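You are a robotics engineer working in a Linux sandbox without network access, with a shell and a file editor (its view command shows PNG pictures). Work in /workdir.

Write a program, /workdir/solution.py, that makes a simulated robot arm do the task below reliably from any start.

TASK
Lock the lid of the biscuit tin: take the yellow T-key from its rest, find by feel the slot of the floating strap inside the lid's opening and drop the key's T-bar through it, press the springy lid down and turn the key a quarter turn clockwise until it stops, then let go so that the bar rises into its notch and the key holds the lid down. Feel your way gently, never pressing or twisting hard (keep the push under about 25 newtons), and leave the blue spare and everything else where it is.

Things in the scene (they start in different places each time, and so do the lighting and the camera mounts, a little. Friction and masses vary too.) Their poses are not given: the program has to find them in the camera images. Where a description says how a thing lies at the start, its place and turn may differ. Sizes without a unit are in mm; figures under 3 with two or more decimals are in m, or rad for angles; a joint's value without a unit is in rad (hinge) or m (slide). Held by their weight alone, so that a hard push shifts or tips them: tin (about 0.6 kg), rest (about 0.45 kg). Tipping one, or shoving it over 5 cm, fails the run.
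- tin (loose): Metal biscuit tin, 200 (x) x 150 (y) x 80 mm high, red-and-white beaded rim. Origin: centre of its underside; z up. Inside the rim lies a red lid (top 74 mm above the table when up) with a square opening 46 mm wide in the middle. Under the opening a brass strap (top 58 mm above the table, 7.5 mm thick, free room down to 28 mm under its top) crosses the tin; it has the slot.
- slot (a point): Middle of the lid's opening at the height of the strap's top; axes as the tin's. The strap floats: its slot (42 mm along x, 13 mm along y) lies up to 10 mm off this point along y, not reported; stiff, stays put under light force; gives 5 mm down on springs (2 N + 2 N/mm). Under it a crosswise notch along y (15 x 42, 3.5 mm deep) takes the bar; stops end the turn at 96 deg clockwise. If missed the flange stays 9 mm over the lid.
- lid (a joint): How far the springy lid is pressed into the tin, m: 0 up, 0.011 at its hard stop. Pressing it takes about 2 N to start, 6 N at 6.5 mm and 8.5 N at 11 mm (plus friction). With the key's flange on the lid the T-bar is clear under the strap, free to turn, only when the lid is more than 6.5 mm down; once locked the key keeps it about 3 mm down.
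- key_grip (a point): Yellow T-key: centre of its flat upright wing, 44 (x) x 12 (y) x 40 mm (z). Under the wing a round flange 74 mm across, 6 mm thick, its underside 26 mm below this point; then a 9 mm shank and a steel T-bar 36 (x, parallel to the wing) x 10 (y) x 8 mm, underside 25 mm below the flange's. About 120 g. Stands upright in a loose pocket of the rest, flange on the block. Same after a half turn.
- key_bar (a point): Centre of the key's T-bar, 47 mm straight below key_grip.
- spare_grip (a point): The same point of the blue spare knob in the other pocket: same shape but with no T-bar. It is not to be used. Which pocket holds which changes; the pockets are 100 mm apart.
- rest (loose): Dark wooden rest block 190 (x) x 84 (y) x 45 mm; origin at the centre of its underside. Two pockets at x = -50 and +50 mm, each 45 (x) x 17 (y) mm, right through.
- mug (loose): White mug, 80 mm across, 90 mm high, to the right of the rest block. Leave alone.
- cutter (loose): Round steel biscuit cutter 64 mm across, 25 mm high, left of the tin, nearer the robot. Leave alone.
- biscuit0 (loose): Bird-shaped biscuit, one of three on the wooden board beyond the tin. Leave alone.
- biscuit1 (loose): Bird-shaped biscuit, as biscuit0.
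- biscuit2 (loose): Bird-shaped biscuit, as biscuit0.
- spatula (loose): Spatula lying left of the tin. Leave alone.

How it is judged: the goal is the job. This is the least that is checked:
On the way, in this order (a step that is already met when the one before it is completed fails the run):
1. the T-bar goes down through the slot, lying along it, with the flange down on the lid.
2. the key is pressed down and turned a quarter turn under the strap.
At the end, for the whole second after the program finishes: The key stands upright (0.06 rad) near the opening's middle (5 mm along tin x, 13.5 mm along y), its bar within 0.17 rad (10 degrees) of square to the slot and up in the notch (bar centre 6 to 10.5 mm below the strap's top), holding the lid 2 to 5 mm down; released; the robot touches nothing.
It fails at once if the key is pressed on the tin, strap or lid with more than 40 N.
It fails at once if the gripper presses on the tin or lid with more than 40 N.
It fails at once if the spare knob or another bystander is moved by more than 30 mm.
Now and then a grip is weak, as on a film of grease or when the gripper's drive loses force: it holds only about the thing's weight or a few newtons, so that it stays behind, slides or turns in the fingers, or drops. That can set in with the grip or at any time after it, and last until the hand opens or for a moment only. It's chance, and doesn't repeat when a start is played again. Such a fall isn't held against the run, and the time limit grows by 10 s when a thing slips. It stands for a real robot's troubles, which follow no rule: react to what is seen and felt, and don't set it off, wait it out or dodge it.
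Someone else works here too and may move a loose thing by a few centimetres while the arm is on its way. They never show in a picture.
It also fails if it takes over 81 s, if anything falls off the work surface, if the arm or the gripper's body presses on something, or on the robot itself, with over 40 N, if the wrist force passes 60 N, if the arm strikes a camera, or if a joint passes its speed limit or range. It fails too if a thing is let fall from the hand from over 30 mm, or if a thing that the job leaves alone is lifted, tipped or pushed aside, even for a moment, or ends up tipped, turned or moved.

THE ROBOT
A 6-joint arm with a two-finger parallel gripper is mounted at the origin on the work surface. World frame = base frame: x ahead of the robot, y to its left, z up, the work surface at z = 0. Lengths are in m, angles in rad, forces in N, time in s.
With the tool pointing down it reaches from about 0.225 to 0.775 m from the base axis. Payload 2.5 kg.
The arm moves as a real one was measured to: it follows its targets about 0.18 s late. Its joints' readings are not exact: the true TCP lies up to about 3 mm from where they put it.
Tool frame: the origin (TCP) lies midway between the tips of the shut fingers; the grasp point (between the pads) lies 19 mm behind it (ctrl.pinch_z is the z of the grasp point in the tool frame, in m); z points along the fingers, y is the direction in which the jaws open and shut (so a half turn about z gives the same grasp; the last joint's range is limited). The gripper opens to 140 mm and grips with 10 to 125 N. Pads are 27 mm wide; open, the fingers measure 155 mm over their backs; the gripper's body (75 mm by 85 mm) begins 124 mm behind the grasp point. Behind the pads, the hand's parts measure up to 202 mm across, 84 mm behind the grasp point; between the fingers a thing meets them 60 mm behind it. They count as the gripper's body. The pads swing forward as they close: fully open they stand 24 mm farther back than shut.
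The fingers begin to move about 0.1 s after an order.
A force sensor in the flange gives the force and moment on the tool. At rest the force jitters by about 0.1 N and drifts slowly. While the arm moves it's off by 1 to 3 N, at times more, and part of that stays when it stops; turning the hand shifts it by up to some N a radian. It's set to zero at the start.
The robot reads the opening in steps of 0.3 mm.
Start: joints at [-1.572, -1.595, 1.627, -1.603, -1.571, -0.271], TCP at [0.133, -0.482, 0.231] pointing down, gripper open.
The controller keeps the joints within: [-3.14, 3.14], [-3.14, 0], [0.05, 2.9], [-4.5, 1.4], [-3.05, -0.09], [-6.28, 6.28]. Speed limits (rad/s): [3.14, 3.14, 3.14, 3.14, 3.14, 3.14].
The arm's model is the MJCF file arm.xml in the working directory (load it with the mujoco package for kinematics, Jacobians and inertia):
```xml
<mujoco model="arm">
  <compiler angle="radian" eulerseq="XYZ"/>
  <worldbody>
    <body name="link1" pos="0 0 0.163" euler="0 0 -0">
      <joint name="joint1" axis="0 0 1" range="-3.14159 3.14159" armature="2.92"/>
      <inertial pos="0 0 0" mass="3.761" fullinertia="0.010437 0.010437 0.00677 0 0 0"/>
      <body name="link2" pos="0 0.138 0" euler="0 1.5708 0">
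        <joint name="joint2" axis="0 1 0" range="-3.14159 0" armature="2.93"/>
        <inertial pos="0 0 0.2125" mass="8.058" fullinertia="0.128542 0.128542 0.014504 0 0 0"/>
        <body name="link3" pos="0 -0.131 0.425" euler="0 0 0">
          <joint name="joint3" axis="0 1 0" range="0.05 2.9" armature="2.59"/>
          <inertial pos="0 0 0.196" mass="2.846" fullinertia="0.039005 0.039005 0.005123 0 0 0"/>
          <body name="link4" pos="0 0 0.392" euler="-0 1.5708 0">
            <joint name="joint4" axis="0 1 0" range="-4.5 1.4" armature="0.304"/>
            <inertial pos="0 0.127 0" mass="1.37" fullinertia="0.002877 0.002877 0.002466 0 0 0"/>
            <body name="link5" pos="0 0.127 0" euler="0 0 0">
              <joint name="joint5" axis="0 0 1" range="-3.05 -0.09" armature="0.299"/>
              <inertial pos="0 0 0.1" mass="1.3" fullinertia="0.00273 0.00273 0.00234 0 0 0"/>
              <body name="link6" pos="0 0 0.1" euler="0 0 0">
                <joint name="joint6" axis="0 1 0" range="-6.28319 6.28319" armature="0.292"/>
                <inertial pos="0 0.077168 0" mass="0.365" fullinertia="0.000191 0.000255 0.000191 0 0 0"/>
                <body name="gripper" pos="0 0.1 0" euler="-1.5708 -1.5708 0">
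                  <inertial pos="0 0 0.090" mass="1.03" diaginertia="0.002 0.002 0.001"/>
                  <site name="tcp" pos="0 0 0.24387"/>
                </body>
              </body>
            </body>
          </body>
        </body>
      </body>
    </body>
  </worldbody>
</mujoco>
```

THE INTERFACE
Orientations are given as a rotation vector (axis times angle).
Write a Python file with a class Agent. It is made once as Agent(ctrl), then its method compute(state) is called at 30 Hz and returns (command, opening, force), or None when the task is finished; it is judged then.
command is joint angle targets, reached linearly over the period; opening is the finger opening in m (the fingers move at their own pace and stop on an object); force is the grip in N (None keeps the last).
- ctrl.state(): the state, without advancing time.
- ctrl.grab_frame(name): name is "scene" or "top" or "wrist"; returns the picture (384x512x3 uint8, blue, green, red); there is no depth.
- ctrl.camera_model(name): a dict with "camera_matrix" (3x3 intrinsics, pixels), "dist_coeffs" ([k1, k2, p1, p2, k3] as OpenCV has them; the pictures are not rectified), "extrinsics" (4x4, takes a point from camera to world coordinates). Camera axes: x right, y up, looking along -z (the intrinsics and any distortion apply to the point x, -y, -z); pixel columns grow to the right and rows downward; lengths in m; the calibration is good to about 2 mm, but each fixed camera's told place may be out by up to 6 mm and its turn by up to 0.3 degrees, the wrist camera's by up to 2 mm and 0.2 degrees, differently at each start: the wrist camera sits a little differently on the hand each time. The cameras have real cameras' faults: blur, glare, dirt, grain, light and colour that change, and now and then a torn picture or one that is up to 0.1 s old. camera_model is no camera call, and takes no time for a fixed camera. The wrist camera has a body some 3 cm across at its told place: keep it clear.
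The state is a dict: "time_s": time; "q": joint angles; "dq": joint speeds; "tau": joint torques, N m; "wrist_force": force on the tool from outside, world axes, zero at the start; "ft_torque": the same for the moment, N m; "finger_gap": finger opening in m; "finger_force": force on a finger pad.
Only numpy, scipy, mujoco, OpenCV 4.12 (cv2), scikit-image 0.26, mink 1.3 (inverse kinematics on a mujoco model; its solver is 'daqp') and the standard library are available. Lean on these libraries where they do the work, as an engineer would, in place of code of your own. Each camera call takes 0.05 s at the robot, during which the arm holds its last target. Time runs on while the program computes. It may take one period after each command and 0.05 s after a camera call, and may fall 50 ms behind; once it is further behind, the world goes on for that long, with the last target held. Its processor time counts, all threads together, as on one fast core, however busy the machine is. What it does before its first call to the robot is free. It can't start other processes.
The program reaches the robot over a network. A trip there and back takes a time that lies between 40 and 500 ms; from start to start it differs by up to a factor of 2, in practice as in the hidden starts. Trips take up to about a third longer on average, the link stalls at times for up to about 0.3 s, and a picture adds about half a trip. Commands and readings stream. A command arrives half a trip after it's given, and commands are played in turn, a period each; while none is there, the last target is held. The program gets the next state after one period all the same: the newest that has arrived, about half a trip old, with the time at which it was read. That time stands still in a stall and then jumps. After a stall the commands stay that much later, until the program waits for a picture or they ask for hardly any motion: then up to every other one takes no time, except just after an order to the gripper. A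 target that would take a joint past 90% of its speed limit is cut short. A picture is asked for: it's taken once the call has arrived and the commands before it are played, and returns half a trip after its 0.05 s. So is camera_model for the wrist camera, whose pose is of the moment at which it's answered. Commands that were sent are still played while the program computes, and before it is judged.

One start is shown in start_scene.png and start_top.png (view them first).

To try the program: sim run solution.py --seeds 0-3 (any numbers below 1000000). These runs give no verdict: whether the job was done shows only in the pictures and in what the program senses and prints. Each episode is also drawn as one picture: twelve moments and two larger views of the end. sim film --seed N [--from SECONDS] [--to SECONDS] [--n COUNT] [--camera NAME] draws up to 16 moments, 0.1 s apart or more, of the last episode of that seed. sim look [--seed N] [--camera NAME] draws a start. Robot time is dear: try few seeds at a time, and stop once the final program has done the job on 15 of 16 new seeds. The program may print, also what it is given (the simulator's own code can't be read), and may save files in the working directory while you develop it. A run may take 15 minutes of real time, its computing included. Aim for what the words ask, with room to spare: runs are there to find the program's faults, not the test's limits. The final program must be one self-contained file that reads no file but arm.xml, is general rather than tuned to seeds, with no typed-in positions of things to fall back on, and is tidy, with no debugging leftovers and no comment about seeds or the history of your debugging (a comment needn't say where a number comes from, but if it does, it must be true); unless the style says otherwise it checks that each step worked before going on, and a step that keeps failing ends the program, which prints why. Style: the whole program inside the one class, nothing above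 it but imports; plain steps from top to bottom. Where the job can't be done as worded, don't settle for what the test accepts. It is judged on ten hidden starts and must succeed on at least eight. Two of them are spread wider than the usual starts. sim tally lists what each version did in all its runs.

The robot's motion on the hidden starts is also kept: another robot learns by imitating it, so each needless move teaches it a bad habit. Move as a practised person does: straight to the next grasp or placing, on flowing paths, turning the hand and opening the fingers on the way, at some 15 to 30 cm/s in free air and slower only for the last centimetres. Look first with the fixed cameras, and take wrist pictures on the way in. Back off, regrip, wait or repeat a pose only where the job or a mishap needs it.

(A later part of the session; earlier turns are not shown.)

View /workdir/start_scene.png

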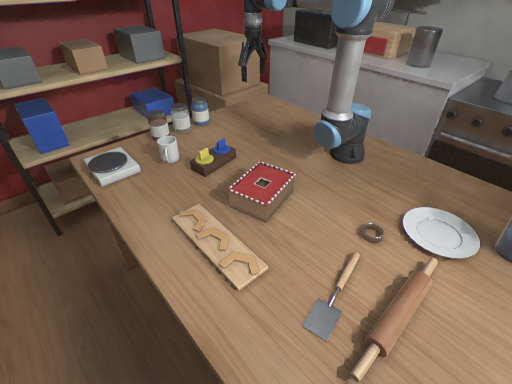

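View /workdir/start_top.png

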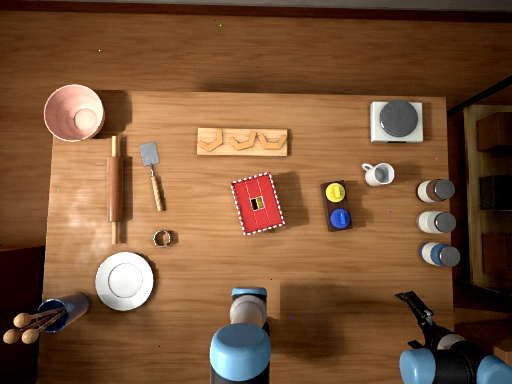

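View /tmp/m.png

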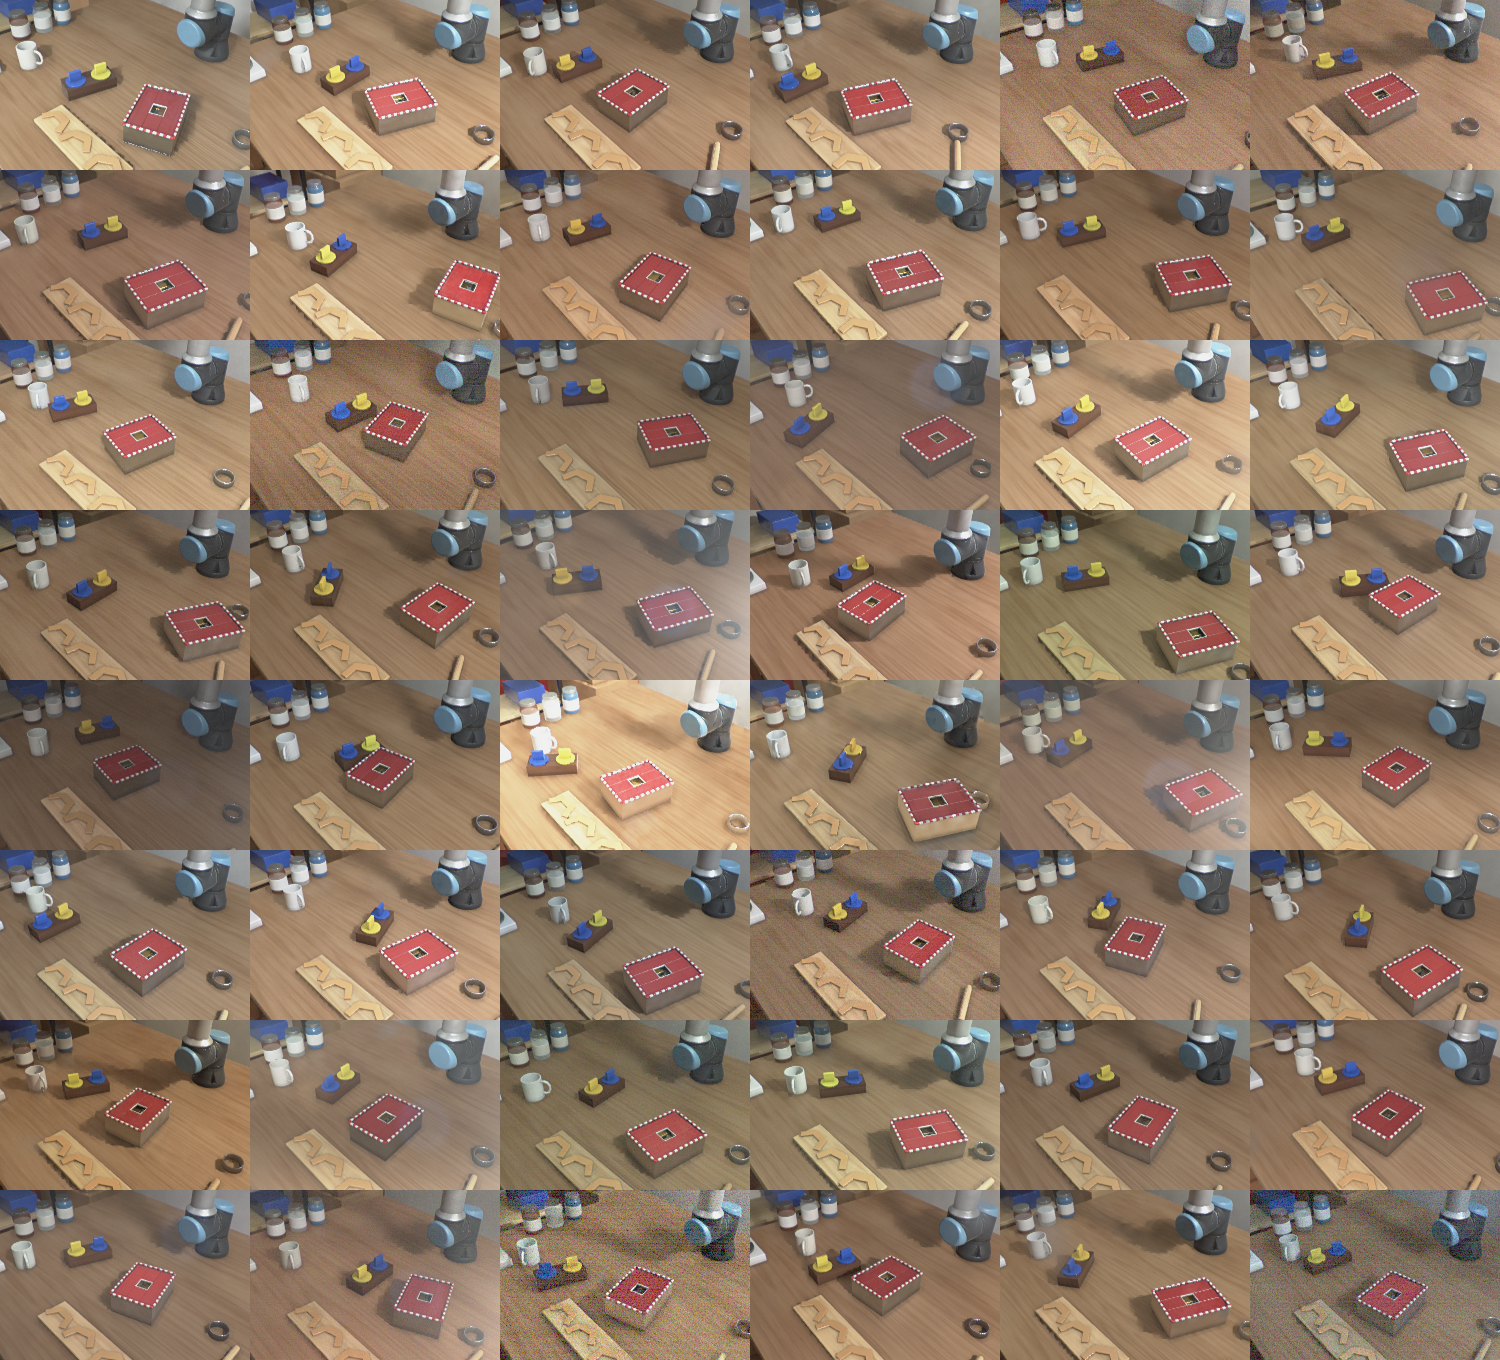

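```bash
cd /workdir; cat > dev/coarse.py <<'E'
import numpy as np, cv2, pickle, time
def project(cam,P):
    E=cam['extrinsics']; p=(P-E[:3,3])@E[:3,:3]
    z=np.maximum(-p[...,2],1e-3); x=p[...,0]/z; y=-p[...,1]/z
    k1,k2,p1,p2,k3=cam['dist_coeffs']; r=np.minimum(x*x+y*y,2.5); g=1+r*(k1+r*(k2+r*k3))
    K=cam['camera_matrix']
    return np.stack([K[0,0]*(x*g+2*p1*x*y+p2*(r+2*x*x))+K[0,2],K[1,1]*(y*g+p1*(r+2*y*y)+2*p2*x*y)+K[1,2]],-1)
def colours(im):
    b,g,r=cv2.split(cv2.GaussianBlur(im.astype(np.float32),(0,0),0.7))
    return dict(red=np.maximum(np.minimum(r-2*g+b,r-b),0),yellow=np.maximum(np.minimum(2*g-r-b,r-b),0),blue=np.maximum(b-np.maximum(r,g),0))
def grid(c,half,step,z):
    a=np.arange(-round(half/step),round(half/step)+1)*step
    X,Y=np.meshgrid(a+c[0],a+c[1],indexing='ij'); return np.stack([X,Y,np.full_like(X,z)],-1)
def sample(cam,f,P):
    return cv2.remap(f,project(cam,P).astype(np.float32),None,cv2.INTER_LINEAR,borderMode=cv2.BORDER_REPLICATE)
def ncc(f,t):
    h=t.shape[0]//2
    f=cv2.copyMakeBorder(f,h,h,h,h,cv2.BORDER_CONSTANT,value=0)
    t=(t-t.mean()); t=(t/np.linalg.norm(t)).astype(np.float32)
    n=t.size; s=cv2.boxFilter(f,-1,t.shape)[h:-h,h:-h]; q=cv2.boxFilter(f*f,-1,t.shape)[h:-h,h:-h]
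    return cv2.matchTemplate(f,t,cv2.TM_CCORR)/np.sqrt(n*(np.maximum(q-s*s,0)+3.0**2))
def find_tin(views,c=(0.5,0),half=0.42,step=0.005):
    P=grid(c,half,step,0.075); T=grid((0,0),0.135,step,0)
    fs=[sample(cam,colours(im)['red'],P) for cam,im in views]; best=(-9,)
    for a in np.radians(np.arange(-90,90,6)):
        u=abs(T[...,0]*np.cos(a)+T[...,1]*np.sin(a)); v=abs(-T[...,0]*np.sin(a)+T[...,1]*np.cos(a))
        t=np.clip(np.minimum(0.096-u,0.071-v)/step+.5,0,1)*np.clip((np.maximum(u,v)-0.025)/step+.5,0,1)
        s=sum(np.maximum(ncc(f,t),0)**2 for f in fs)
        i=np.unravel_index(s.argmax(),s.shape)
        if s[i]>best[0]: best=(s[i],P[i],a)
    return best
def find_key(views,c=(0.5,0),half=0.42,step=0.004):
    P=grid(c,half,step,0.055); T=grid((0,0),0.06,step,0)
    t=np.clip((0.037-np.hypot(T[...,0],T[...,1]))/step+.5,0,1)
    y,b=[sum(np.maximum(ncc(sample(cam,colours(im)[k],P),t),0)**2 for cam,im in views) for k in('yellow','blue')]
    T=grid((0,0),0.11,step,0); ring=(abs(np.hypot(T[...,0],T[...,1])-0.1)<0.008).astype(np.uint8)
    s=y+cv2.dilate(b,ring); i=np.unravel_index(s.argmax(),s.shape)
    d=np.linalg.norm(P-P[i],axis=-1); bb=b*(abs(d-0.1)<0.012); j=np.unravel_index(bb.argmax(),s.shape)
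    v=P[j]-P[i]
    y2=y*(d>0.06)
    return y[i],b[j],P[i],np.arctan(v[1]/(v[0]+1e-9)),y2.max()
if __name__=='__main__':
    np.set_printoptions(precision=3,suppress=True)
    d=pickle.load(open('dev/p0.pkl','rb'))
    for s in range(1,49):
        o=''
        for n in('top','scene'):
            v=[(d[n],cv2.imread(f'dev/{n}/{s}.png'))];t0=time.time()
            t=find_tin(v);k=find_key(v)
            o+=f'| T {t[0]:.2f} {t[1][:2]} {np.degrees(t[2]):4.0f} K {k[0]:.2f}({k[4]:.2f}) {k[1]:.2f} {k[2][:2]} {np.degrees(k[3]):4.0f} '
        print(s,o,round(time.time()-t0,2))
E
python3 dev/coarse.py
```

```text
1 | T 0.91 [0.51  0.155]   24 K 0.96(0.38) 0.97 [ 0.496 -0.144]  -14 | T 0.87 [0.52 0.15]   24 K 0.63(0.41) 0.67 [ 0.512 -0.14 ]  -14  0.03
2 | T 0.94 [0.51 0.08]  -24 K 0.92(0.44) 0.93 [ 0.568 -0.2  ]    2 | T 0.87 [0.5   0.095]  -24 K 0.65(0.21) 0.63 [ 0.564 -0.164]    2  0.03
3 | T 0.93 [ 0.54  -0.005]    0 K 0.90(0.55) 0.95 [ 0.592 -0.336]   -9 | T 0.87 [0.51 0.03]    6 K 0.54(0.35) 0.59 [ 0.576 -0.276]   -7  0.03
4 | T 0.93 [0.53  0.035]  -24 K 0.90(0.46) 0.93 [ 0.576 -0.272]   -5 | T 0.85 [0.555 0.04 ]  -24 K 0.58(0.26) 0.66 [ 0.616 -0.24 ]    0  0.03
5 | T 0.90 [0.495 0.065]  -12 K 0.94(0.38) 0.96 [ 0.484 -0.308]  -14 | T 0.82 [0.49 0.09]  -18 K 0.52(0.29) 0.55 [ 0.468 -0.272]  -19  0.03
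6 | T 0.91 [0.515 0.045]   -6 K 0.93(0.39) 0.95 [ 0.52  -0.272]  -21 | T 0.87 [0.53 0.04]   -6 K 0.59(0.10) 0.57 [ 0.54 -0.26]  -20  0.03
7 | T 0.94 [0.535 0.14 ]  -18 K 0.94(0.29) 0.96 [ 0.388 -0.256]  -16 | T 0.88 [0.52  0.175]  -18 K 0.56(0.22) 0.60 [ 0.4 -0.2]  -15  0.03
8 | T 0.91 [0.395 0.295]   12 K 0.95(0.20) 0.96 [ 0.592 -0.188]   11 | T 0.83 [0.4   0.285]   18 K 0.65(0.26) 0.62 [ 0.628 -0.136]   13  0.03
9 | T 0.86 [0.505 0.12 ]   18 K 0.79(0.32) 0.94 [ 0.52  -0.328]  -12 | T 0.86 [0.515 0.135]   12 K 0.55(0.10) 0.58 [ 0.524 -0.28 ]  -12  0.03
10 | T 0.94 [0.545 0.125]  -24 K 0.96(0.38) 0.93 [ 0.408 -0.34 ]   -9 | T 0.89 [0.5   0.115]  -24 K 0.53(0.29) 0.56 [ 0.368 -0.344]  -12  0.03
11 | T 0.19 [0.375 0.105]  -90 K 0.56(0.29) 0.34 [ 0.436 -0.304]  -19 | T 0.87 [0.425 0.205]  -30 K 0.54(0.13) 0.62 [ 0.46 -0.26]  -20  0.03
12 | T 0.92 [0.465 0.245]  -24 K 0.94(0.32) 0.95 [ 0.48  -0.328]   -5 | T 0.82 [0.485 0.26 ]  -24 K 0.58(0.09) 0.61 [ 0.488 -0.268]   -5  0.03
13 | T 0.91 [0.5   0.045]  -12 K 0.88(0.41) 0.93 [ 0.472 -0.308]  -21 | T 0.85 [0.515 0.06 ]  -12 K 0.58(0.22) 0.63 [ 0.504 -0.26 ]  -18  0.03
14 | T 0.92 [0.48  0.025]   18 K 0.94(0.38) 0.94 [ 0.468 -0.176]   -4 | T 0.85 [0.445 0.03 ]   18 K 0.57(0.13) 0.64 [ 0.44  -0.164]   -2  0.03
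15 | T 0.93 [0.425 0.095]  -30 K 0.93(0.36) 0.93 [ 0.416 -0.324]  -31 | T 0.88 [0.42 0.12]  -30 K 0.52(0.31) 0.57 [ 0.416 -0.292]  -30  0.03
16 | T 0.90 [0.39 0.14]   -6 K 0.94(0.28) 0.95 [ 0.592 -0.292]   18 | T 0.84 [0.405 0.17 ]   -6 K 0.70(0.22) 0.70 [ 0.604 -0.216]   15  0.03
17 | T 0.92 [0.495 0.09 ]  -12 K 0.93(0.28) 0.96 [ 0.504 -0.252]    9 | T 0.89 [0.495 0.105]   -6 K 0.61(0.21) 0.67 [ 0.528 -0.216]   13  0.03
18 | T 0.90 [0.5  0.17]  -24 K 0.68(0.33) 0.76 [ 0.492 -0.252]   21 | T 0.86 [0.48 0.19]  -24 K 0.67(0.30) 0.69 [ 0.496 -0.196]   20  0.03
19 | T 0.91 [0.405 0.25 ]  -24 K 0.89(0.39) 0.94 [ 0.464 -0.18 ]    2 | T 0.83 [0.425 0.25 ]  -24 K 0.61(0.19) 0.67 [ 0.496 -0.152]    2  0.03
20 | T 0.92 [0.42 0.18]    0 K 0.94(0.53) 0.94 [ 0.62  -0.196]   38 | T 0.90 [0.4  0.17]    0 K 0.73(0.26) 0.69 [ 0.604 -0.18 ]   38  0.03
21 | T 0.91 [0.44  0.175]  -24 K 0.91(0.29) 0.93 [ 0.588 -0.252]  -34 | T 0.80 [0.44  0.145]  -24 K 0.59(0.09) 0.61 [ 0.596 -0.264]  -32  0.03
22 | T 0.90 [ 0.535 -0.05 ]    6 K 0.89(0.44) 0.96 [ 0.38  -0.312]    5 | T 0.78 [0.54 0.01]    6 K 0.59(0.29) 0.62 [ 0.404 -0.212]    2  0.03
23 | T 0.92 [0.46 0.24]  -24 K 0.93(0.57) 0.94 [ 0.44 -0.28]  -27 | T 0.80 [0.475 0.265]  -24 K 0.54(0.30) 0.62 [ 0.472 -0.212]  -29  0.03
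24 | T 0.94 [0.43  0.015]    0 K 0.92(0.48) 0.94 [ 0.484 -0.212]  -32 | T 0.86 [0.44 0.06]    0 K 0.57(0.42) 0.64 [ 0.496 -0.16 ]  -35  0.03
25 | T 0.91 [ 0.5   -0.045]   -6 K 0.87(0.44) 0.93 [ 0.452 -0.376]  -12 | T 0.78 [ 0.5  -0.01]  -12 K 0.49(0.15) 0.54 [ 0.448 -0.316]  -18  0.03
26 | T 0.91 [ 0.5   -0.035]   12 K 0.96(0.32) 0.94 [ 0.4   -0.192]  -14 | T 0.84 [0.51  0.015]   12 K 0.60(0.29) 0.65 [ 0.42  -0.136]   -7  0.03
27 | T 0.94 [0.535 0.025]  -12 K 0.96(0.29) 0.97 [ 0.616 -0.284]  -37 | T 0.81 [0.54  0.075]  -12 K 0.68(0.34) 0.71 [ 0.624 -0.204]  -36  0.03
28 | T 0.87 [0.455 0.225]  -30 K 0.93(0.42) 0.94 [ 0.436 -0.2  ]   31 | T 0.85 [0.49 0.24]  -30 K 0.67(0.31) 0.71 [ 0.488 -0.152]   28  0.03
29 | T 0.91 [0.385 0.195]  -12 K 0.92(0.34) 0.95 [ 0.492 -0.388]   11 | T 0.76 [0.425 0.245]  -12 K 0.55(0.18) 0.51 [ 0.516 -0.276]   10  0.03
30 | T 0.93 [0.42  0.025]    6 K 0.95(0.35) 0.96 [ 0.524 -0.352]  -45 | T 0.85 [0.465 0.05 ]    6 K 0.60(0.24) 0.63 [ 0.56  -0.304]  -45  0.03
31 | T 0.91 [0.5  0.12]   -6 K 0.90(0.29) 0.94 [ 0.524 -0.304]   -2 | T 0.88 [0.52  0.105]    0 K 0.53(0.39) 0.61 [ 0.576 -0.288]    2  0.03
32 | T 0.91 [0.505 0.15 ]  -12 K 0.92(0.43) 0.91 [ 0.504 -0.088]   23 | T 0.87 [0.47 0.15]   -6 K 0.71(0.20) 0.66 [ 0.476 -0.072]   24  0.03
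33 | T 0.90 [0.57 0.16]  -18 K 0.93(0.26) 0.95 [ 0.508 -0.244]   13 | T 0.81 [0.545 0.19 ]  -18 K 0.60(0.15) 0.68 [ 0.508 -0.164]   18  0.03
34 | T 0.93 [0.44 0.11]    6 K 0.93(0.47) 0.92 [ 0.524 -0.24 ]   11 | T 0.89 [0.43  0.115]    6 K 0.56(0.16) 0.58 [ 0.512 -0.22 ]   12  0.03
35 | T 0.92 [0.48 0.01]   24 K 0.95(0.30) 0.96 [ 0.452 -0.232]   31 | T 0.85 [0.49  0.025]   24 K 0.69(0.35) 0.60 [ 0.472 -0.192]   31  0.03
36 | T 0.90 [0.505 0.225]   -6 K 0.94(0.33) 0.95 [ 0.4   -0.172]   40 | T 0.84 [0.525 0.205]   -6 K 0.64(0.28) 0.76 [ 0.448 -0.152]   40  0.03
37 | T 0.91 [0.45 0.  ]   12 K 0.90(0.41) 0.84 [ 0.5  -0.34]  -23 | T 0.83 [0.49  0.035]   12 K 0.59(0.40) 0.61 [ 0.544 -0.268]  -25  0.03
38 | T 0.93 [0.535 0.035]    6 K 0.95(0.40) 0.95 [ 0.432 -0.304]   14 | T 0.82 [0.525 0.065]    6 K 0.58(0.48) 0.61 [ 0.444 -0.256]   16  0.03
39 | T 0.91 [0.5   0.185]  -12 K 0.83(0.32) 0.88 [ 0.476 -0.2  ]    5 | T 0.87 [0.515 0.18 ]  -12 K 0.61(0.19) 0.60 [ 0.512 -0.184]    5  0.03
40 | T 0.92 [0.465 0.165]  -24 K 0.94(0.31) 0.96 [ 0.516 -0.316]  -29 | T 0.86 [0.48 0.19]  -24 K 0.59(0.25) 0.61 [ 0.524 -0.256]  -31  0.03
41 | T 0.90 [0.525 0.085]   18 K 0.90(0.34) 0.93 [ 0.416 -0.24 ]   -7 | T 0.89 [0.52 0.09]   18 K 0.56(0.27) 0.59 [ 0.42  -0.224]   -7  0.03
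42 | T 0.89 [0.545 0.055]    6 K 0.92(0.44) 0.94 [ 0.552 -0.284]  -13 | T 0.86 [0.51  0.055]    6 K 0.48(0.40) 0.53 [ 0.512 -0.284]  -14  0.03
43 | T 0.92 [0.48  0.045]   18 K 0.94(0.39) 0.96 [ 0.492 -0.332]  -21 | T 0.84 [0.495 0.065]   18 K 0.58(0.17) 0.57 [ 0.528 -0.272]  -20  0.03
44 | T 0.92 [0.425 0.155]   30 K 0.95(0.48) 0.92 [ 0.488 -0.1  ]    9 | T 0.73 [0.47  0.175]   24 K 0.59(0.27) 0.62 [ 0.532 -0.056]    5  0.03
45 | T 0.89 [0.515 0.03 ]   18 K 0.95(0.37) 0.96 [ 0.6   -0.268]  -16 | T 0.78 [0.525 0.075]   18 K 0.53(0.19) 0.69 [ 0.6   -0.196]  -20  0.03
46 | T 0.92 [ 0.505 -0.015]    6 K 0.94(0.53) 0.92 [ 0.636 -0.24 ]   -7 | T 0.85 [0.485 0.025]    0 K 0.59(0.41) 0.60 [ 0.596 -0.2  ]  -12  0.03
47 | T 0.92 [0.43  0.215]  -24 K 0.93(0.47) 0.94 [ 0.532 -0.268]   37 | T 0.87 [0.445 0.215]  -24 K 0.61(0.27) 0.68 [ 0.536 -0.232]   36  0.03
48 | T 0.89 [0.535 0.055]    6 K 0.93(0.32) 0.95 [ 0.576 -0.344]   -5 | T 0.73 [0.535 0.095]   12 K 0.56(0.17) 0.58 [ 0.584 -0.256]   -8  0.03
```

```bash
cd /workdir; (sed -n '1,/^if __name__/p' dev/coarse.py | head -n -1; cat <<'E'
import mujoco, mink, os
from scipy.spatial.transform import Rotation as Rot
class Agent:
    def __init__(s,ctrl):
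        s.c=ctrl; s.m=mujoco.MjModel.from_xml_path('arm.xml'); s.d=mujoco.MjData(s.m)
        s.cfg=mink.Configuration(s.m); s.task=mink.FrameTask('tcp','site',1,1)
        s.st=ctrl.state(); s.q=s.st['q'].copy(); s.open=0.14; s.force=40; s.log=[]; s.pics=[]
        T=s.fk(s.q); s.p=np.r_[T[:3,3],np.arctan2(T[1,0],T[0,0])]; s.g=s.run(); s.tag=''
    def fk(s,q):
        s.d.qpos[:]=q; mujoco.mj_kinematics(s.m,s.d); T=np.eye(4);T[:3,:3]=s.d.site_xmat[0].reshape(3,3);T[:3,3]=s.d.site_xpos[0]; return T
    def ik(s,p):
        T=np.eye(4); T[:3,:3]=Rot.from_euler('xz',[np.pi,p[3]]).as_matrix(); T[:3,3]=p[:3]
        s.cfg.update(s.q); s.task.set_target(mink.SE3.from_matrix(T))
        for _ in range(2): s.cfg.integrate_inplace(mink.solve_ik(s.cfg,[s.task],1,'daqp',1e-9),1)
        s.q=s.cfg.q.copy(); s.p=np.array(p)
    def compute(s,st):
        s.st=st
        try: next(s.g)
        except StopIteration:
            pickle.dump(dict(log=s.log,pics=s.pics,cams=s.cams,he=s.he),open(f'dev/probe_{len([f for f in os.listdir("dev") if f.startswith("probe_")])}.pkl','wb')); return None
        s.log.append(dict(st,cmd=s.p.copy(),tcp=s.fk(st['q']),tag=s.tag))
        return s.q,s.open,s.force
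    def move(s,pts,T):
        P=np.array([s.p]+list(pts)); n=int(T*30)
        for i in range(1,n+1):
            u=i/n; u=u**3*(10-15*u+6*u*u); Q=P
            while len(Q)>1: Q=Q[:-1]*(1-u)+Q[1:]*u
            s.ik(Q[0]); yield
    def wait(s,T):
        for _ in range(int(T*30)): yield
    def pic(s,tag):
        t0=s.c.state()['time_s']; im=s.c.grab_frame('wrist'); st=s.c.state(); T=s.fk(st['q'])
        cam=dict(s.cams['wrist'],extrinsics=T@s.he)
        s.pics.append(dict(tag=tag,im=im,cam=cam,T=T,st=st)); print(tag,t0,st['time_s'],(T[:3,3]-s.p[:3])*1e3); return cam,im
    def run(s):
        np.set_printoptions(precision=4,suppress=True)
        c=s.c; s.cams={n:c.camera_model(n) for n in('top','scene','wrist')}
        s.he=np.linalg.inv(s.fk(c.state()['q']))@s.cams['wrist']['extrinsics']; print(s.he)
        v=[(s.cams[n],c.grab_frame(n)) for n in('top','scene')]
        for n,(cam,im) in zip(('top','scene'),v): s.pics.append(dict(tag=n,im=im,cam=cam))
        t=find_tin(v);k=find_key(v);print(t,k)
        a=k[3]; ex=np.array([np.cos(a),np.sin(a)]); s.open=0.045
        yield from s.move([np.r_[k[2][:2]-0.03*ex,0.13,a]],2.4)
        s.pic('key_early')
        yield from s.wait(0.4)
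        v=[s.pic('key')]; k=find_key(v,k[2],0.16,0.001); print(k)
        print('he', np.linalg.inv(s.fk(c.state()['q']))@c.camera_model('wrist')['extrinsics'])
        a=k[3]; kp=k[2][:2]
        s.tag='down'
        yield from s.move([np.r_[kp,0.13,a],np.r_[kp,0.11,a],np.r_[kp,0.057,a]],1.2)
        yield from s.wait(0.3); s.pic('atkey')
        s.open=0; s.tag='close'
        yield from s.wait(1.3); s.pic('closed'); print(s.st)
        b=t[2]; ex=np.array([np.cos(b),np.sin(b)]); tp=t[1][:2]; s.tag='carry'
        yield from s.move([np.r_[kp,0.13,a],np.r_[kp,0.17,a],np.r_[kp,0.17,a],np.r_[tp-0.07*ex,0.15,b]],2.0)
        yield from s.wait(0.4)
        v=[s.pic('tin')]
        yield from s.move([np.r_[tp-0.07*ex,0.13,b]],0.5)
        yield from s.wait(0.4); s.pic('tin_low')
        yield from s.move([np.r_[tp,0.13,b]],0.7)
        yield from s.wait(0.4); s.pic('tin_over')
E
) > dev/probe1.py; sim run dev/probe1.py --seeds 2-3
```

```text
seed 2: ran (12.49 s, 0.08 s of it while the program computed)
  peaks (forces smoothed over 0.04 s; joint_speed as a share of its limit): {'wrist_N': 4.7, 'joint_speed': 0.47}; upsets: ['tin was moved 19 mm at 8.1 s']
  printed:
    [[-0.0001  0.9744  0.225   0.0748]
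     [ 1.     -0.0001  0.0009 -0.0065]
     [ 0.0009  0.225  -0.9744 -0.2217]
     [ 0.      0.      0.      1.    ]]
    (np.float32(1.7468252), array([0.51 , 0.07 , 0.075]), np.float64(-0.4188790204786391)) (np.float32(1.326102), np.float32(1.340416), array([ 0.58 , -0.208,  0.055]), np.float64(0.07982998650714969), np.float32(0.45197877))
    key_early 2.65 2.7667 [-1.4377 -0.9064  0.2999]
    key 3.1667 3.2833 [-0.0114 -0.0096  0.0038]
    (np.float32(0.8240844), np.float32(0.82953393), array([ 0.574, -0.216,  0.055]), np.float64(0.07130746551045358), np.float32(0.24436355))
    he [[-0.0001  0.9744  0.225   0.0748]
     [ 1.     -0.0001  0.0009 -0.0065]
     [ 0.0009  0.225  -0.9744 -0.2217]
     [ 0.      0.      0.      1.    ]]
    atkey 4.9083 5.025 [-0.0243  0.0059  0.0939]
    closed 6.325 6.4333 [ 0.0892 -0.0415  0.1282]
    {'time_s': 6.325, 'q': array([-0.5802, -1.2306,  1.6585, -1.9991, -1.5708, -0.6515]), 'dq': array([ 0.0001,  0.0003, -0.002 ,  0.0002, -0.0004, -0.0003]), 'tau': array([ -0.0643, -36.2692, -21.203 ,  -2.5091,  -0.0154,   0.0116]), 'wrist_force': array([-0.2876,  1.3713,  2.016 ]), 'ft_torque': array([-0.0201, -0.0088, -0.0012]), 'finger_force': 40.31176149845123, 'finger_gap': 0.010745}
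    tin 8.825 8.95 [-0.0232 -0.0775 -0.0681]
    tin_low 9.85 9.9667 [-0.0649 -0.0088 -0.0426]
    tin_over 11.0667 11.175 [-0.1372  0.0352 -0.0928]
seed 3: ran (12.52 s, 0.07 s of it while the program computed)
  peaks (forces smoothed over 0.04 s; joint_speed as a share of its limit): {'wrist_N': 5.47, 'joint_speed': 0.29}; upsets: ['tin was moved 25 mm at 7.9 s']
  printed:
    [[-0.0001  0.9744  0.225   0.0748]
     [ 1.     -0.0001  0.0009 -0.0065]
     [ 0.0009  0.225  -0.9744 -0.2217]
     [ 0.      0.      0.      1.    ]]
    (np.float32(1.783447), array([0.525, 0.005, 0.075]), np.float64(0.10471975511965978)) (np.float32(1.3763616), np.float32(1.4140997), array([ 0.588, -0.32 ,  0.055]), np.float64(-0.12435499582881288), np.float32(0.63170093))
    key_early 2.65 2.7667 [-1.4462 -0.5333  0.2958]
    key 3.1667 3.2833 [-0.0027 -0.0003  0.0037]
    (np.float32(0.85417384), np.float32(0.80522186), array([ 0.587, -0.321,  0.055]), np.float64(-0.11408578034626825), np.float32(0.029851561))
    he [[-0.0001  0.9744  0.225   0.0748]
     [ 1.     -0.0001  0.0009 -0.0065]
     [ 0.0009  0.225  -0.9744 -0.2217]
     [ 0.      0.      0.      1.    ]]
    atkey 4.8917 5.0167 [-0.0203 -0.0113  0.1019]
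    closed 6.3167 6.4333 [ 0.0823 -0.0721  0.1623]
    {'time_s': 6.3167, 'q': array([-0.7021, -1.107 ,  1.478 , -1.9422, -1.5708, -0.588 ]), 'dq': array([-0.0004, -0.0002, -0.0009,  0.0018, -0.0001, -0.    ]), 'tau': array([ -0.0839, -41.8275, -21.6452,  -2.4978,   0.0078,   0.0138]), 'wrist_force': array([-1.2742,  0.1992,  1.2563]), 'ft_torque': array([0.0155, 0.0275, 0.0075]), 'finger_force': 40.47527253627777, 'finger_gap': 0.010745}
    tin 8.8333 8.975 [-0.0207 -0.0924 -0.0906]
    tin_low 9.875 9.9917 [-0.0967  0.0343 -0.0638]
    tin_over 11.0917 11.2 [-0.1651 -0.0009 -0.1261]
seed 2 drawn, picture: /workdir/pics/film_3_2.png
seed 3 drawn, picture: /workdir/pics/film_3_3.png
2 run
```

```bash
cd /workdir; python3 -c "
import cv2,numpy as np,pickle
rows=[]
for k in (0,1):
    d=pickle.load(open(f'dev/probe_{k}.pkl','rb'))
    p={x['tag']:x['im'] for x in d['pics']}
    rows+= [np.hstack([p[t] for t in ts]) for ts in (('key','atkey','closed'),('tin','tin_low','tin_over'))]
cv2.imwrite('/tmp/m.png',np.vstack(rows))
"
```

View /tmp/m.png

View /workdir/pics/film_3_2.png

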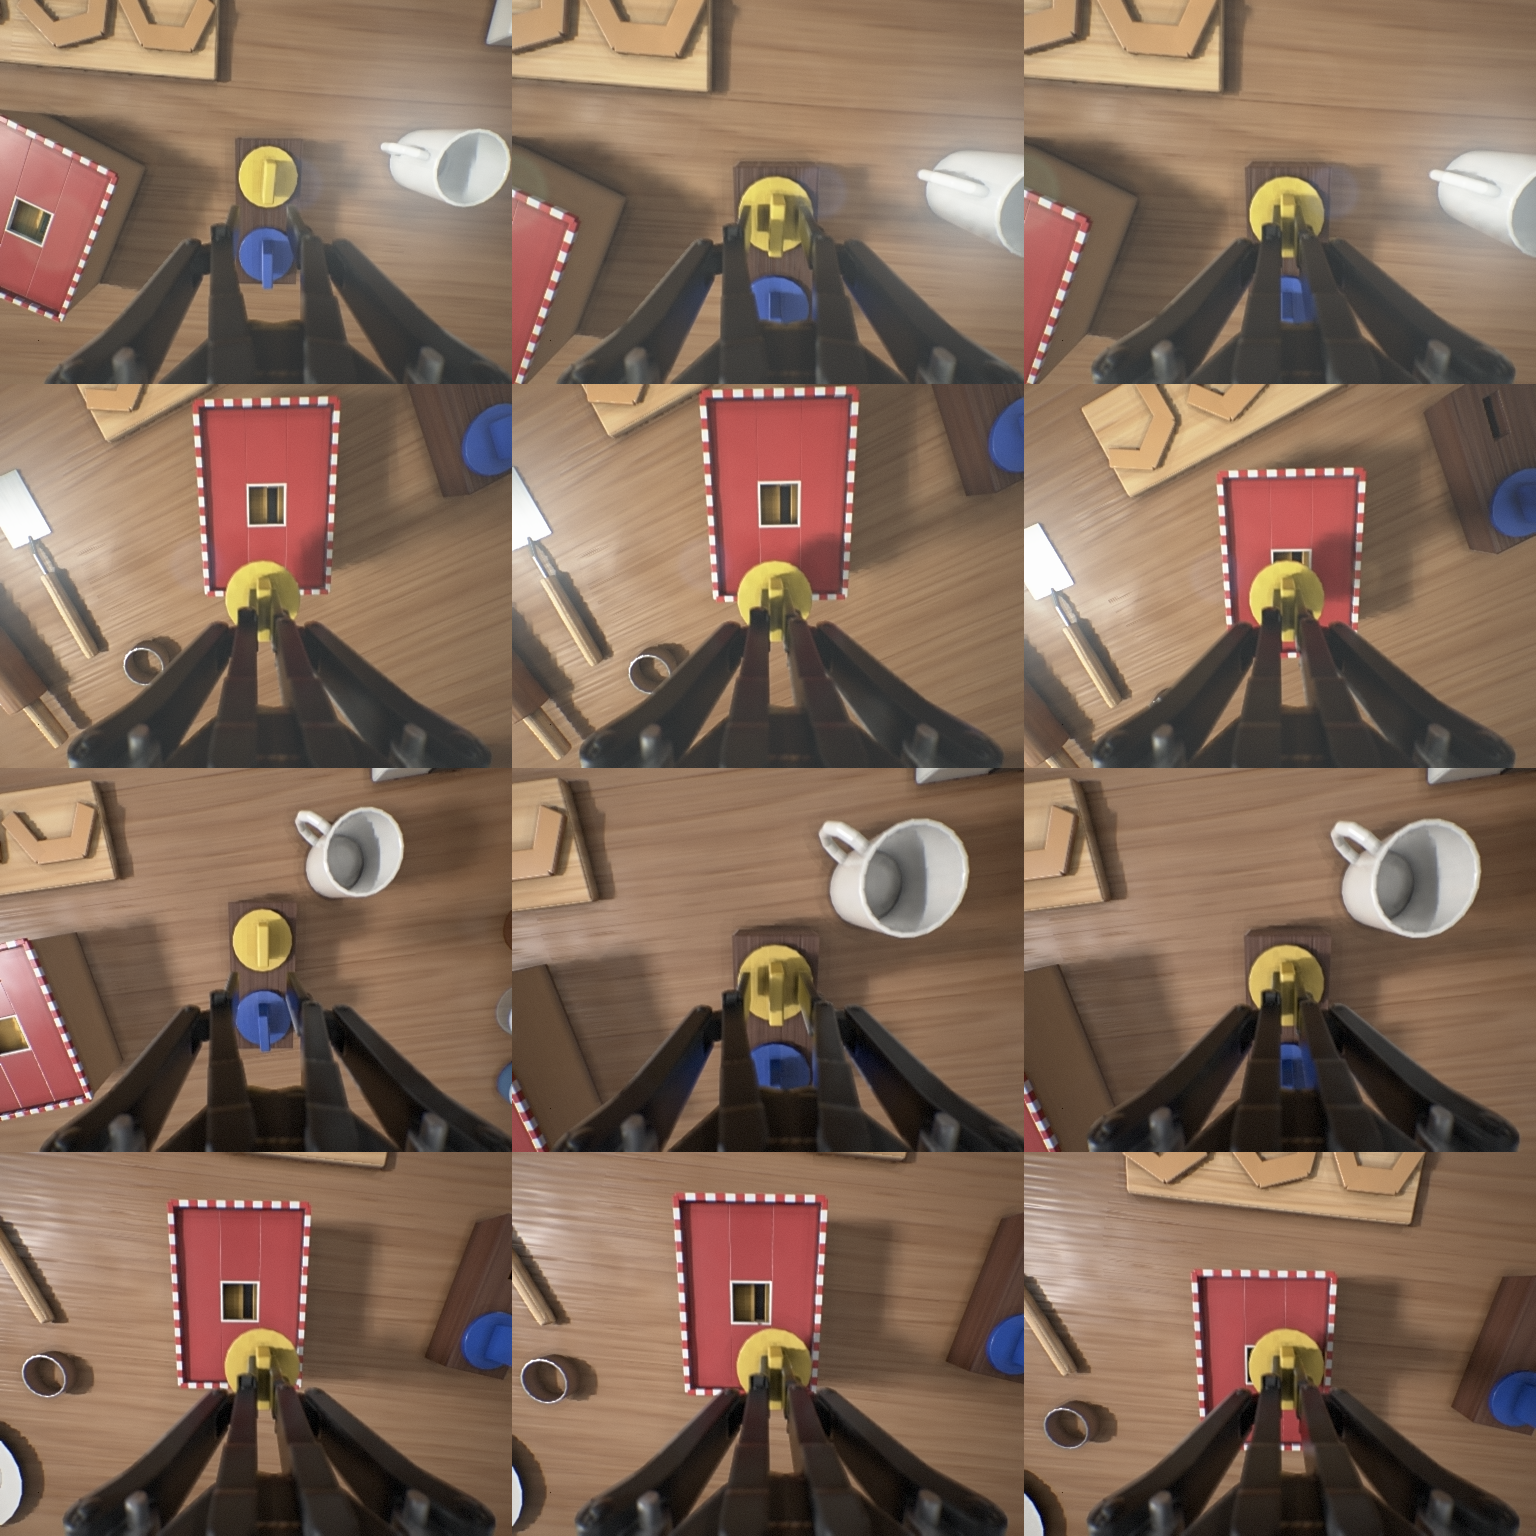

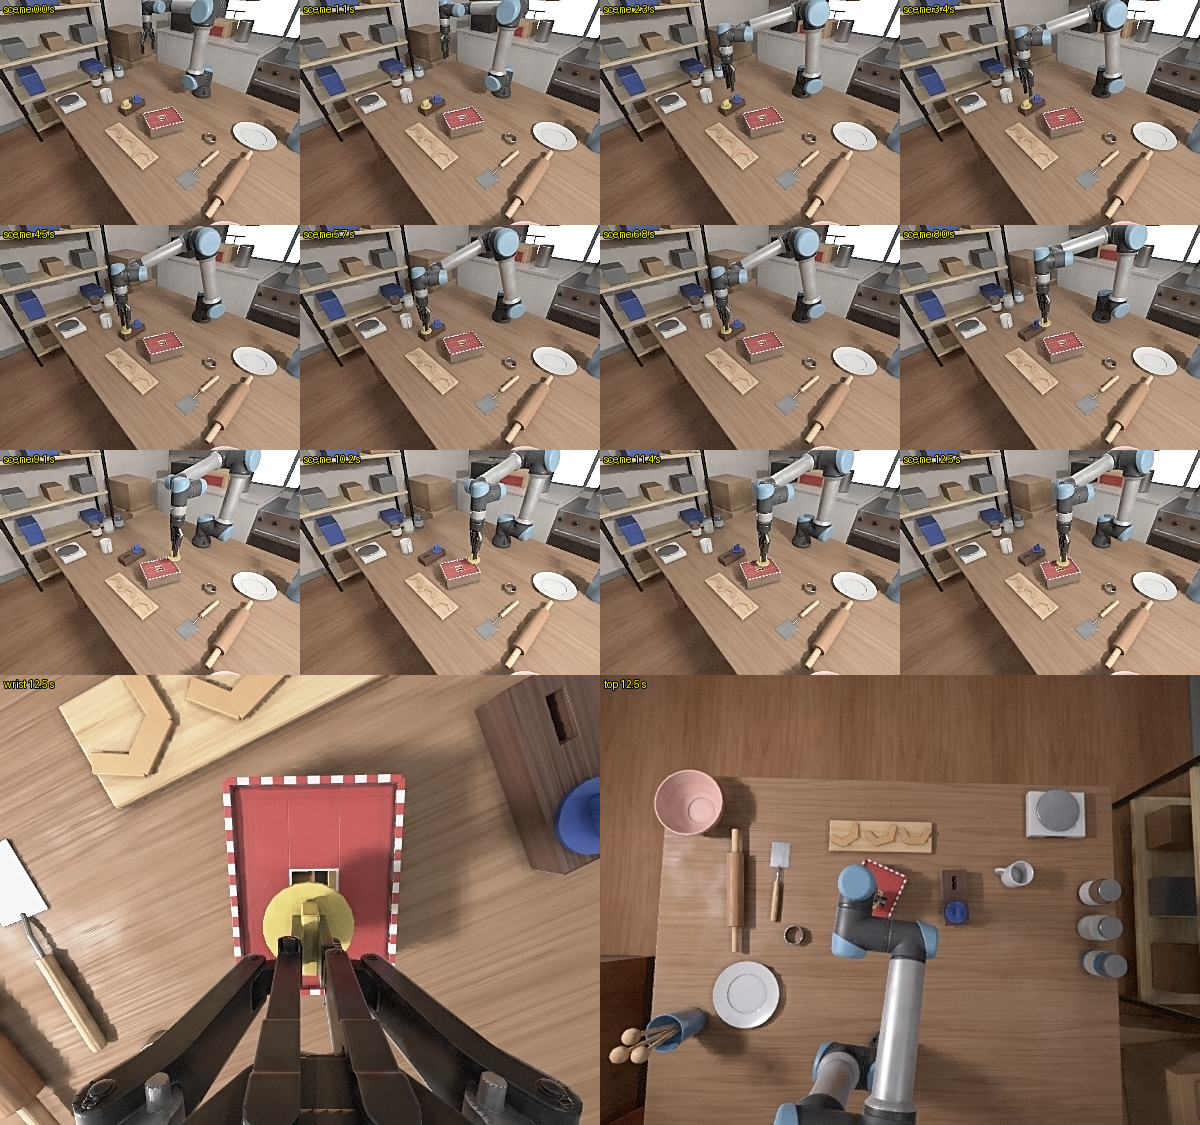

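```bash
cd /workdir; cat > /tmp/a.py <<'E'
import sys; sys.path.insert(0,'dev')
from coarse import *
rows=[]
for k in (0,1):
    d=pickle.load(open(f'dev/probe_{k}.pkl','rb'))
    p={x['tag']:x for x in d['pics']}
    r=[]
    x=p['tin_low']; v=[(x['cam'],x['im'])]
    t=find_tin(v,x['T'][:2,3],0.2,0.002); print(t)
    def view(x,c,half,step,z,a):
        G=grid((0,0),half,step,0)[::-1,::-1]; R=np.array([[np.cos(a),-np.sin(a),0],[np.sin(a),np.cos(a),0],[0,0,1]])
        return cv2.remap(x['im'],project(x['cam'],G@R.T+[c[0],c[1],z]).astype(np.float32),None,cv2.INTER_CUBIC)
    r.append(view(x,t[1],0.04,0.0002,0.074,t[2])); r.append(view(x,t[1],0.12,0.0006,0.08,t[2]))
    T=x['T']; r.append(view(x,T[:2,3],0.05,0.00025,T[2,3]-0.006,np.arctan2(T[1,0],T[0,0])))
    x=p['key']; T=p['closed']['T'];r.append(view(x,T[:2,3],0.05,0.00025,0.051,np.arctan2(T[1,0],T[0,0])))
    rows.append(np.hstack(r))
cv2.imwrite('/tmp/m.png',np.vstack(rows))
d=pickle.load(open(f'dev/probe_0.pkl','rb'))
np.set_printoptions(precision=2,suppress=True)
for l in d['log'][60::4]: print(f"{l['time_s']:.2f}",l['tag'],(l['tcp'][:3,3]-l['cmd'][:3])*1e3,l['wrist_force'],l['ft_torque'],round(l['finger_gap']*1e3,1),round(l['finger_force'],1))
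E
python3 /tmp/a.py
```

View /tmp/m.png

```text
(np.float32(0.6760004), array([0.52398689, 0.05646278, 0.075     ]), np.float64(-0.4188790204786391))
(np.float32(0.5344295), array([0.50928672, 0.02771729, 0.075     ]), np.float64(0.10471975511965978))
2.25  [-36.44 -24.67   9.09] [-1.2   0.69  0.14] [ 0.05 -0.1  -0.02] 45.1 0.0
2.38  [-23.38 -15.74   5.81] [-1.26  1.2  -0.23] [ 0.04 -0.08 -0.01] 45.1 0.0
2.52  [-12.05  -8.05   2.96] [-0.14  1.4   0.08] [ 0.04 -0.08 -0.02] 45.1 0.0
2.65  [-4.41 -2.9   1.08] [-0.06  1.69 -0.41] [ 0.02 -0.07 -0.  ] 45.1 0.0
2.90  [-0.35 -0.22  0.06] [-0.91  1.39 -0.36] [ 0.   -0.02  0.  ] 45.1 0.0
3.03  [-0.09 -0.05  0.02] [-0.72  1.12 -0.24] [ 0.01 -0.02 -0.01] 45.1 0.0
3.17 down [-0.03 -0.01  0.01] [-0.34  1.38 -0.28] [ 0.01  0.   -0.01] 45.1 0.0
3.54 down [-1.5   0.35  0.04] [-0.51  1.08 -0.15] [-0.01 -0.02 -0.02] 45.1 0.0
3.67 down [-6.34  1.48  0.66] [-0.54  0.93  0.21] [ 0.    0.01 -0.  ] 45.1 0.0
3.81 down [-11.     2.58   3.9 ] [-1.22  2.15  0.54] [-0.01  0.03 -0.  ] 45.1 0.0
3.94 down [-11.58   2.69  11.72] [0.1  2.19 0.7 ] [-0.01  0.01  0.  ] 45.1 0.0
4.08 down [-8.16  1.84 23.03] [0.6  1.16 0.46] [-0.01 -0.03 -0.01] 45.1 0.0
4.21 down [-3.96  0.87 31.94] [-0.72  2.2   1.1 ] [-0.02 -0.02 -0.02] 45.1 0.0
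4.34 down [-1.26  0.2  31.93] [0.43 1.55 0.63] [-0.02 -0.02 -0.01] 45.1 0.0
4.47 down [-0.3   0.01 21.61] [-1.09  2.23  0.7 ] [-0.02 -0.02  0.  ] 45.1 0.0
4.61 down [-0.15  0.04  8.82] [-0.06  0.45  0.23] [-0.04 -0.03  0.01] 45.1 0.0
4.74 down [-0.1   0.04  2.4 ] [ 0.03  1.32 -0.  ] [-0.01  0.01 -0.01] 45.1 0.0
4.88 down [-0.05  0.02  0.56] [0.28 1.09 0.28] [-0.02  0.   -0.01] 45.1 0.0
5.12 close [ 0.01 -0.01  0.03] [0.1  1.27 0.32] [-0.   -0.01 -0.  ] 45.1 0.0
5.26 close [-0.01  0.02 -0.01] [0.01 1.49 0.23] [-0.01 -0.    0.01] 24.9 0.0
5.38 close [ 0.08 -0.05  0.13] [-0.43  1.31  2.14] [ 0.01  0.01 -0.01] 10.7 40.3
5.53 close [ 0.1  -0.06  0.15] [-0.59  1.39  1.85] [ 0.   -0.   -0.01] 10.7 40.3
5.66 close [ 0.08 -0.04  0.13] [-0.23  1.47  2.14] [-0.02  0.01 -0.02] 10.7 40.3
5.79 close [ 0.09 -0.06  0.15] [-0.44  1.51  1.69] [-0.01 -0.   -0.01] 10.7 40.3
5.92 close [ 0.09 -0.05  0.14] [-0.87  1.33  2.22] [-0.    0.   -0.01] 10.7 40.3
6.05 close [ 0.09 -0.07  0.15] [-0.75  1.49  2.06] [ 0.   -0.01 -0.01] 10.7 40.3
6.19 close [ 0.09 -0.05  0.14] [-0.6   1.56  2.21] [ 0.01 -0.   -0.01] 10.7 40.3
6.33 carry [ 0.07 -0.06  0.12] [-0.29  1.37  2.02] [-0.02 -0.01 -0.  ] 10.7 40.3
6.57 carry [ 0.1  -0.05 -1.33] [-0.49  1.62  1.8 ] [-0.  0.  0.] 10.7 40.3
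6.70 carry [-0.08  0.06 -7.3 ] [-0.03  1.3  -0.97] [-0.02 -0.    0.01] 10.7 40.0
6.83 carry [ -0.15   0.09 -16.92] [ 0.06  1.4  -1.14] [-0.03 -0.    0.01] 10.7 40.0
6.97 carry [ -0.1   -0.02 -27.05] [-0.16  1.21 -1.79] [-0.02 -0.02  0.  ] 10.7 40.0
7.10 carry [  0.3   -0.87 -34.27] [-0.39  1.67 -1.3 ] [-0.01 -0.   -0.01] 10.7 40.0
7.23 carry [  1.75  -4.24 -36.11] [-0.52  0.98 -1.08] [-0.02 -0.02  0.01] 10.7 40.0
7.37 carry [  5.55 -13.42 -31.98] [-0.74  1.49 -1.06] [-0.07 -0.02 -0.02] 10.7 40.0
7.50 carry [ 13.08 -31.89 -23.27] [ 0.54  0.52 -1.19] [-0.13 -0.06  0.01] 10.7 40.0
7.63 carry [ 24.37 -59.62 -12.76] [ 0.69 -0.39 -1.01] [-0.2  -0.08 -0.02] 10.7 40.0
7.77 carry [ 37.1  -90.05  -3.13] [-1.23  0.14 -1.31] [-0.23 -0.08 -0.01] 10.7 40.0
7.90 carry [  46.33 -110.76    3.46] [-2.21 -2.21 -0.44] [-0.2  -0.07  0.01] 10.7 40.0
8.03 carry [  47.17 -110.33    6.26] [-0.61  1.32 -0.02] [-0.03 -0.03  0.  ] 10.7 40.0
8.17 carry [ 38.   -86.66   5.77] [ 0.42 -0.21 -0.86] [ 0.12  0.05 -0.01] 10.7 40.0
8.29 carry [ 23.69 -52.81   3.71] [-1.8   3.09 -1.46] [ 0.24  0.09 -0.01] 10.7 40.0
8.43 carry [  8.79 -19.03   1.4 ] [ 0.13  1.43 -1.63] [0.25 0.12 0.01] 10.7 40.0
8.57 carry [ 2.44 -5.15  0.43] [ 0.13  1.04 -1.57] [ 0.12  0.07 -0.01] 10.7 40.0
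8.70 carry [ 0.53 -1.22  0.05] [ 0.28  0.62 -1.07] [ 0.03  0.02 -0.02] 10.7 40.0
8.82 carry [ 0.1  -0.31  0.02] [ 0.64  0.19 -1.18] [ 0.02 -0.   -0.01] 10.7 40.0
9.08 carry [-0.04 -0.01  4.12] [ 0.67  0.7  -1.17] [ 0.01 -0.02  0.  ] 10.7 40.0
9.22 carry [ 0.01  0.   12.42] [ 0.53  0.55 -1.23] [ 0.01  0.01 -0.  ] 10.7 40.0
9.35 carry [ 0.04  0.01 12.87] [0.76 1.31 0.17] [-0.  0.  0.] 10.7 40.0
9.48 carry [-0.07  0.01  5.65] [-0.3   1.16 -1.27] [-0.02 -0.   -0.01] 10.7 40.0
9.62 carry [-0.12  0.    1.5 ] [-0.14  0.92 -1.04] [ 0.01 -0.   -0.03] 10.7 40.0
9.75 carry [-0.08  0.    0.3 ] [ 0.2   0.91 -0.25] [-0.01  0.01 -0.01] 10.7 40.0
10.00 carry [-0.55  0.22 -0.05] [-0.03  1.06 -0.56] [-0.03 -0.02 -0.01] 10.7 40.0
10.13 carry [-9.23  4.05 -0.06] [-0.14  0.84 -0.63] [-0.01  0.01 -0.  ] 10.7 40.0
10.27 carry [-26.23  11.69  -0.07] [-0.7   0.74 -1.02] [ 0.05  0.13 -0.01] 10.7 40.0
10.40 carry [-36.22  16.25   0.11] [-1.65  1.38 -1.26] [ 0.05  0.1  -0.02] 10.7 40.0
10.53 carry [-29.48  13.3    0.21] [-0.1   1.54 -1.71] [-0.01 -0.03 -0.  ] 10.7 40.0
10.67 carry [-13.34   6.03   0.07] [ 1.02  1.24 -1.8 ] [-0.07 -0.13 -0.01] 10.7 40.0
10.80 carry [-3.92  1.71 -0.11] [ 0.06  0.6  -0.46] [-0.04 -0.12 -0.01] 10.7 40.0
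10.93 carry [-1.04  0.41 -0.13] [-0.23  0.69 -1.2 ] [-0.01 -0.04  0.  ] 10.7 40.0
```

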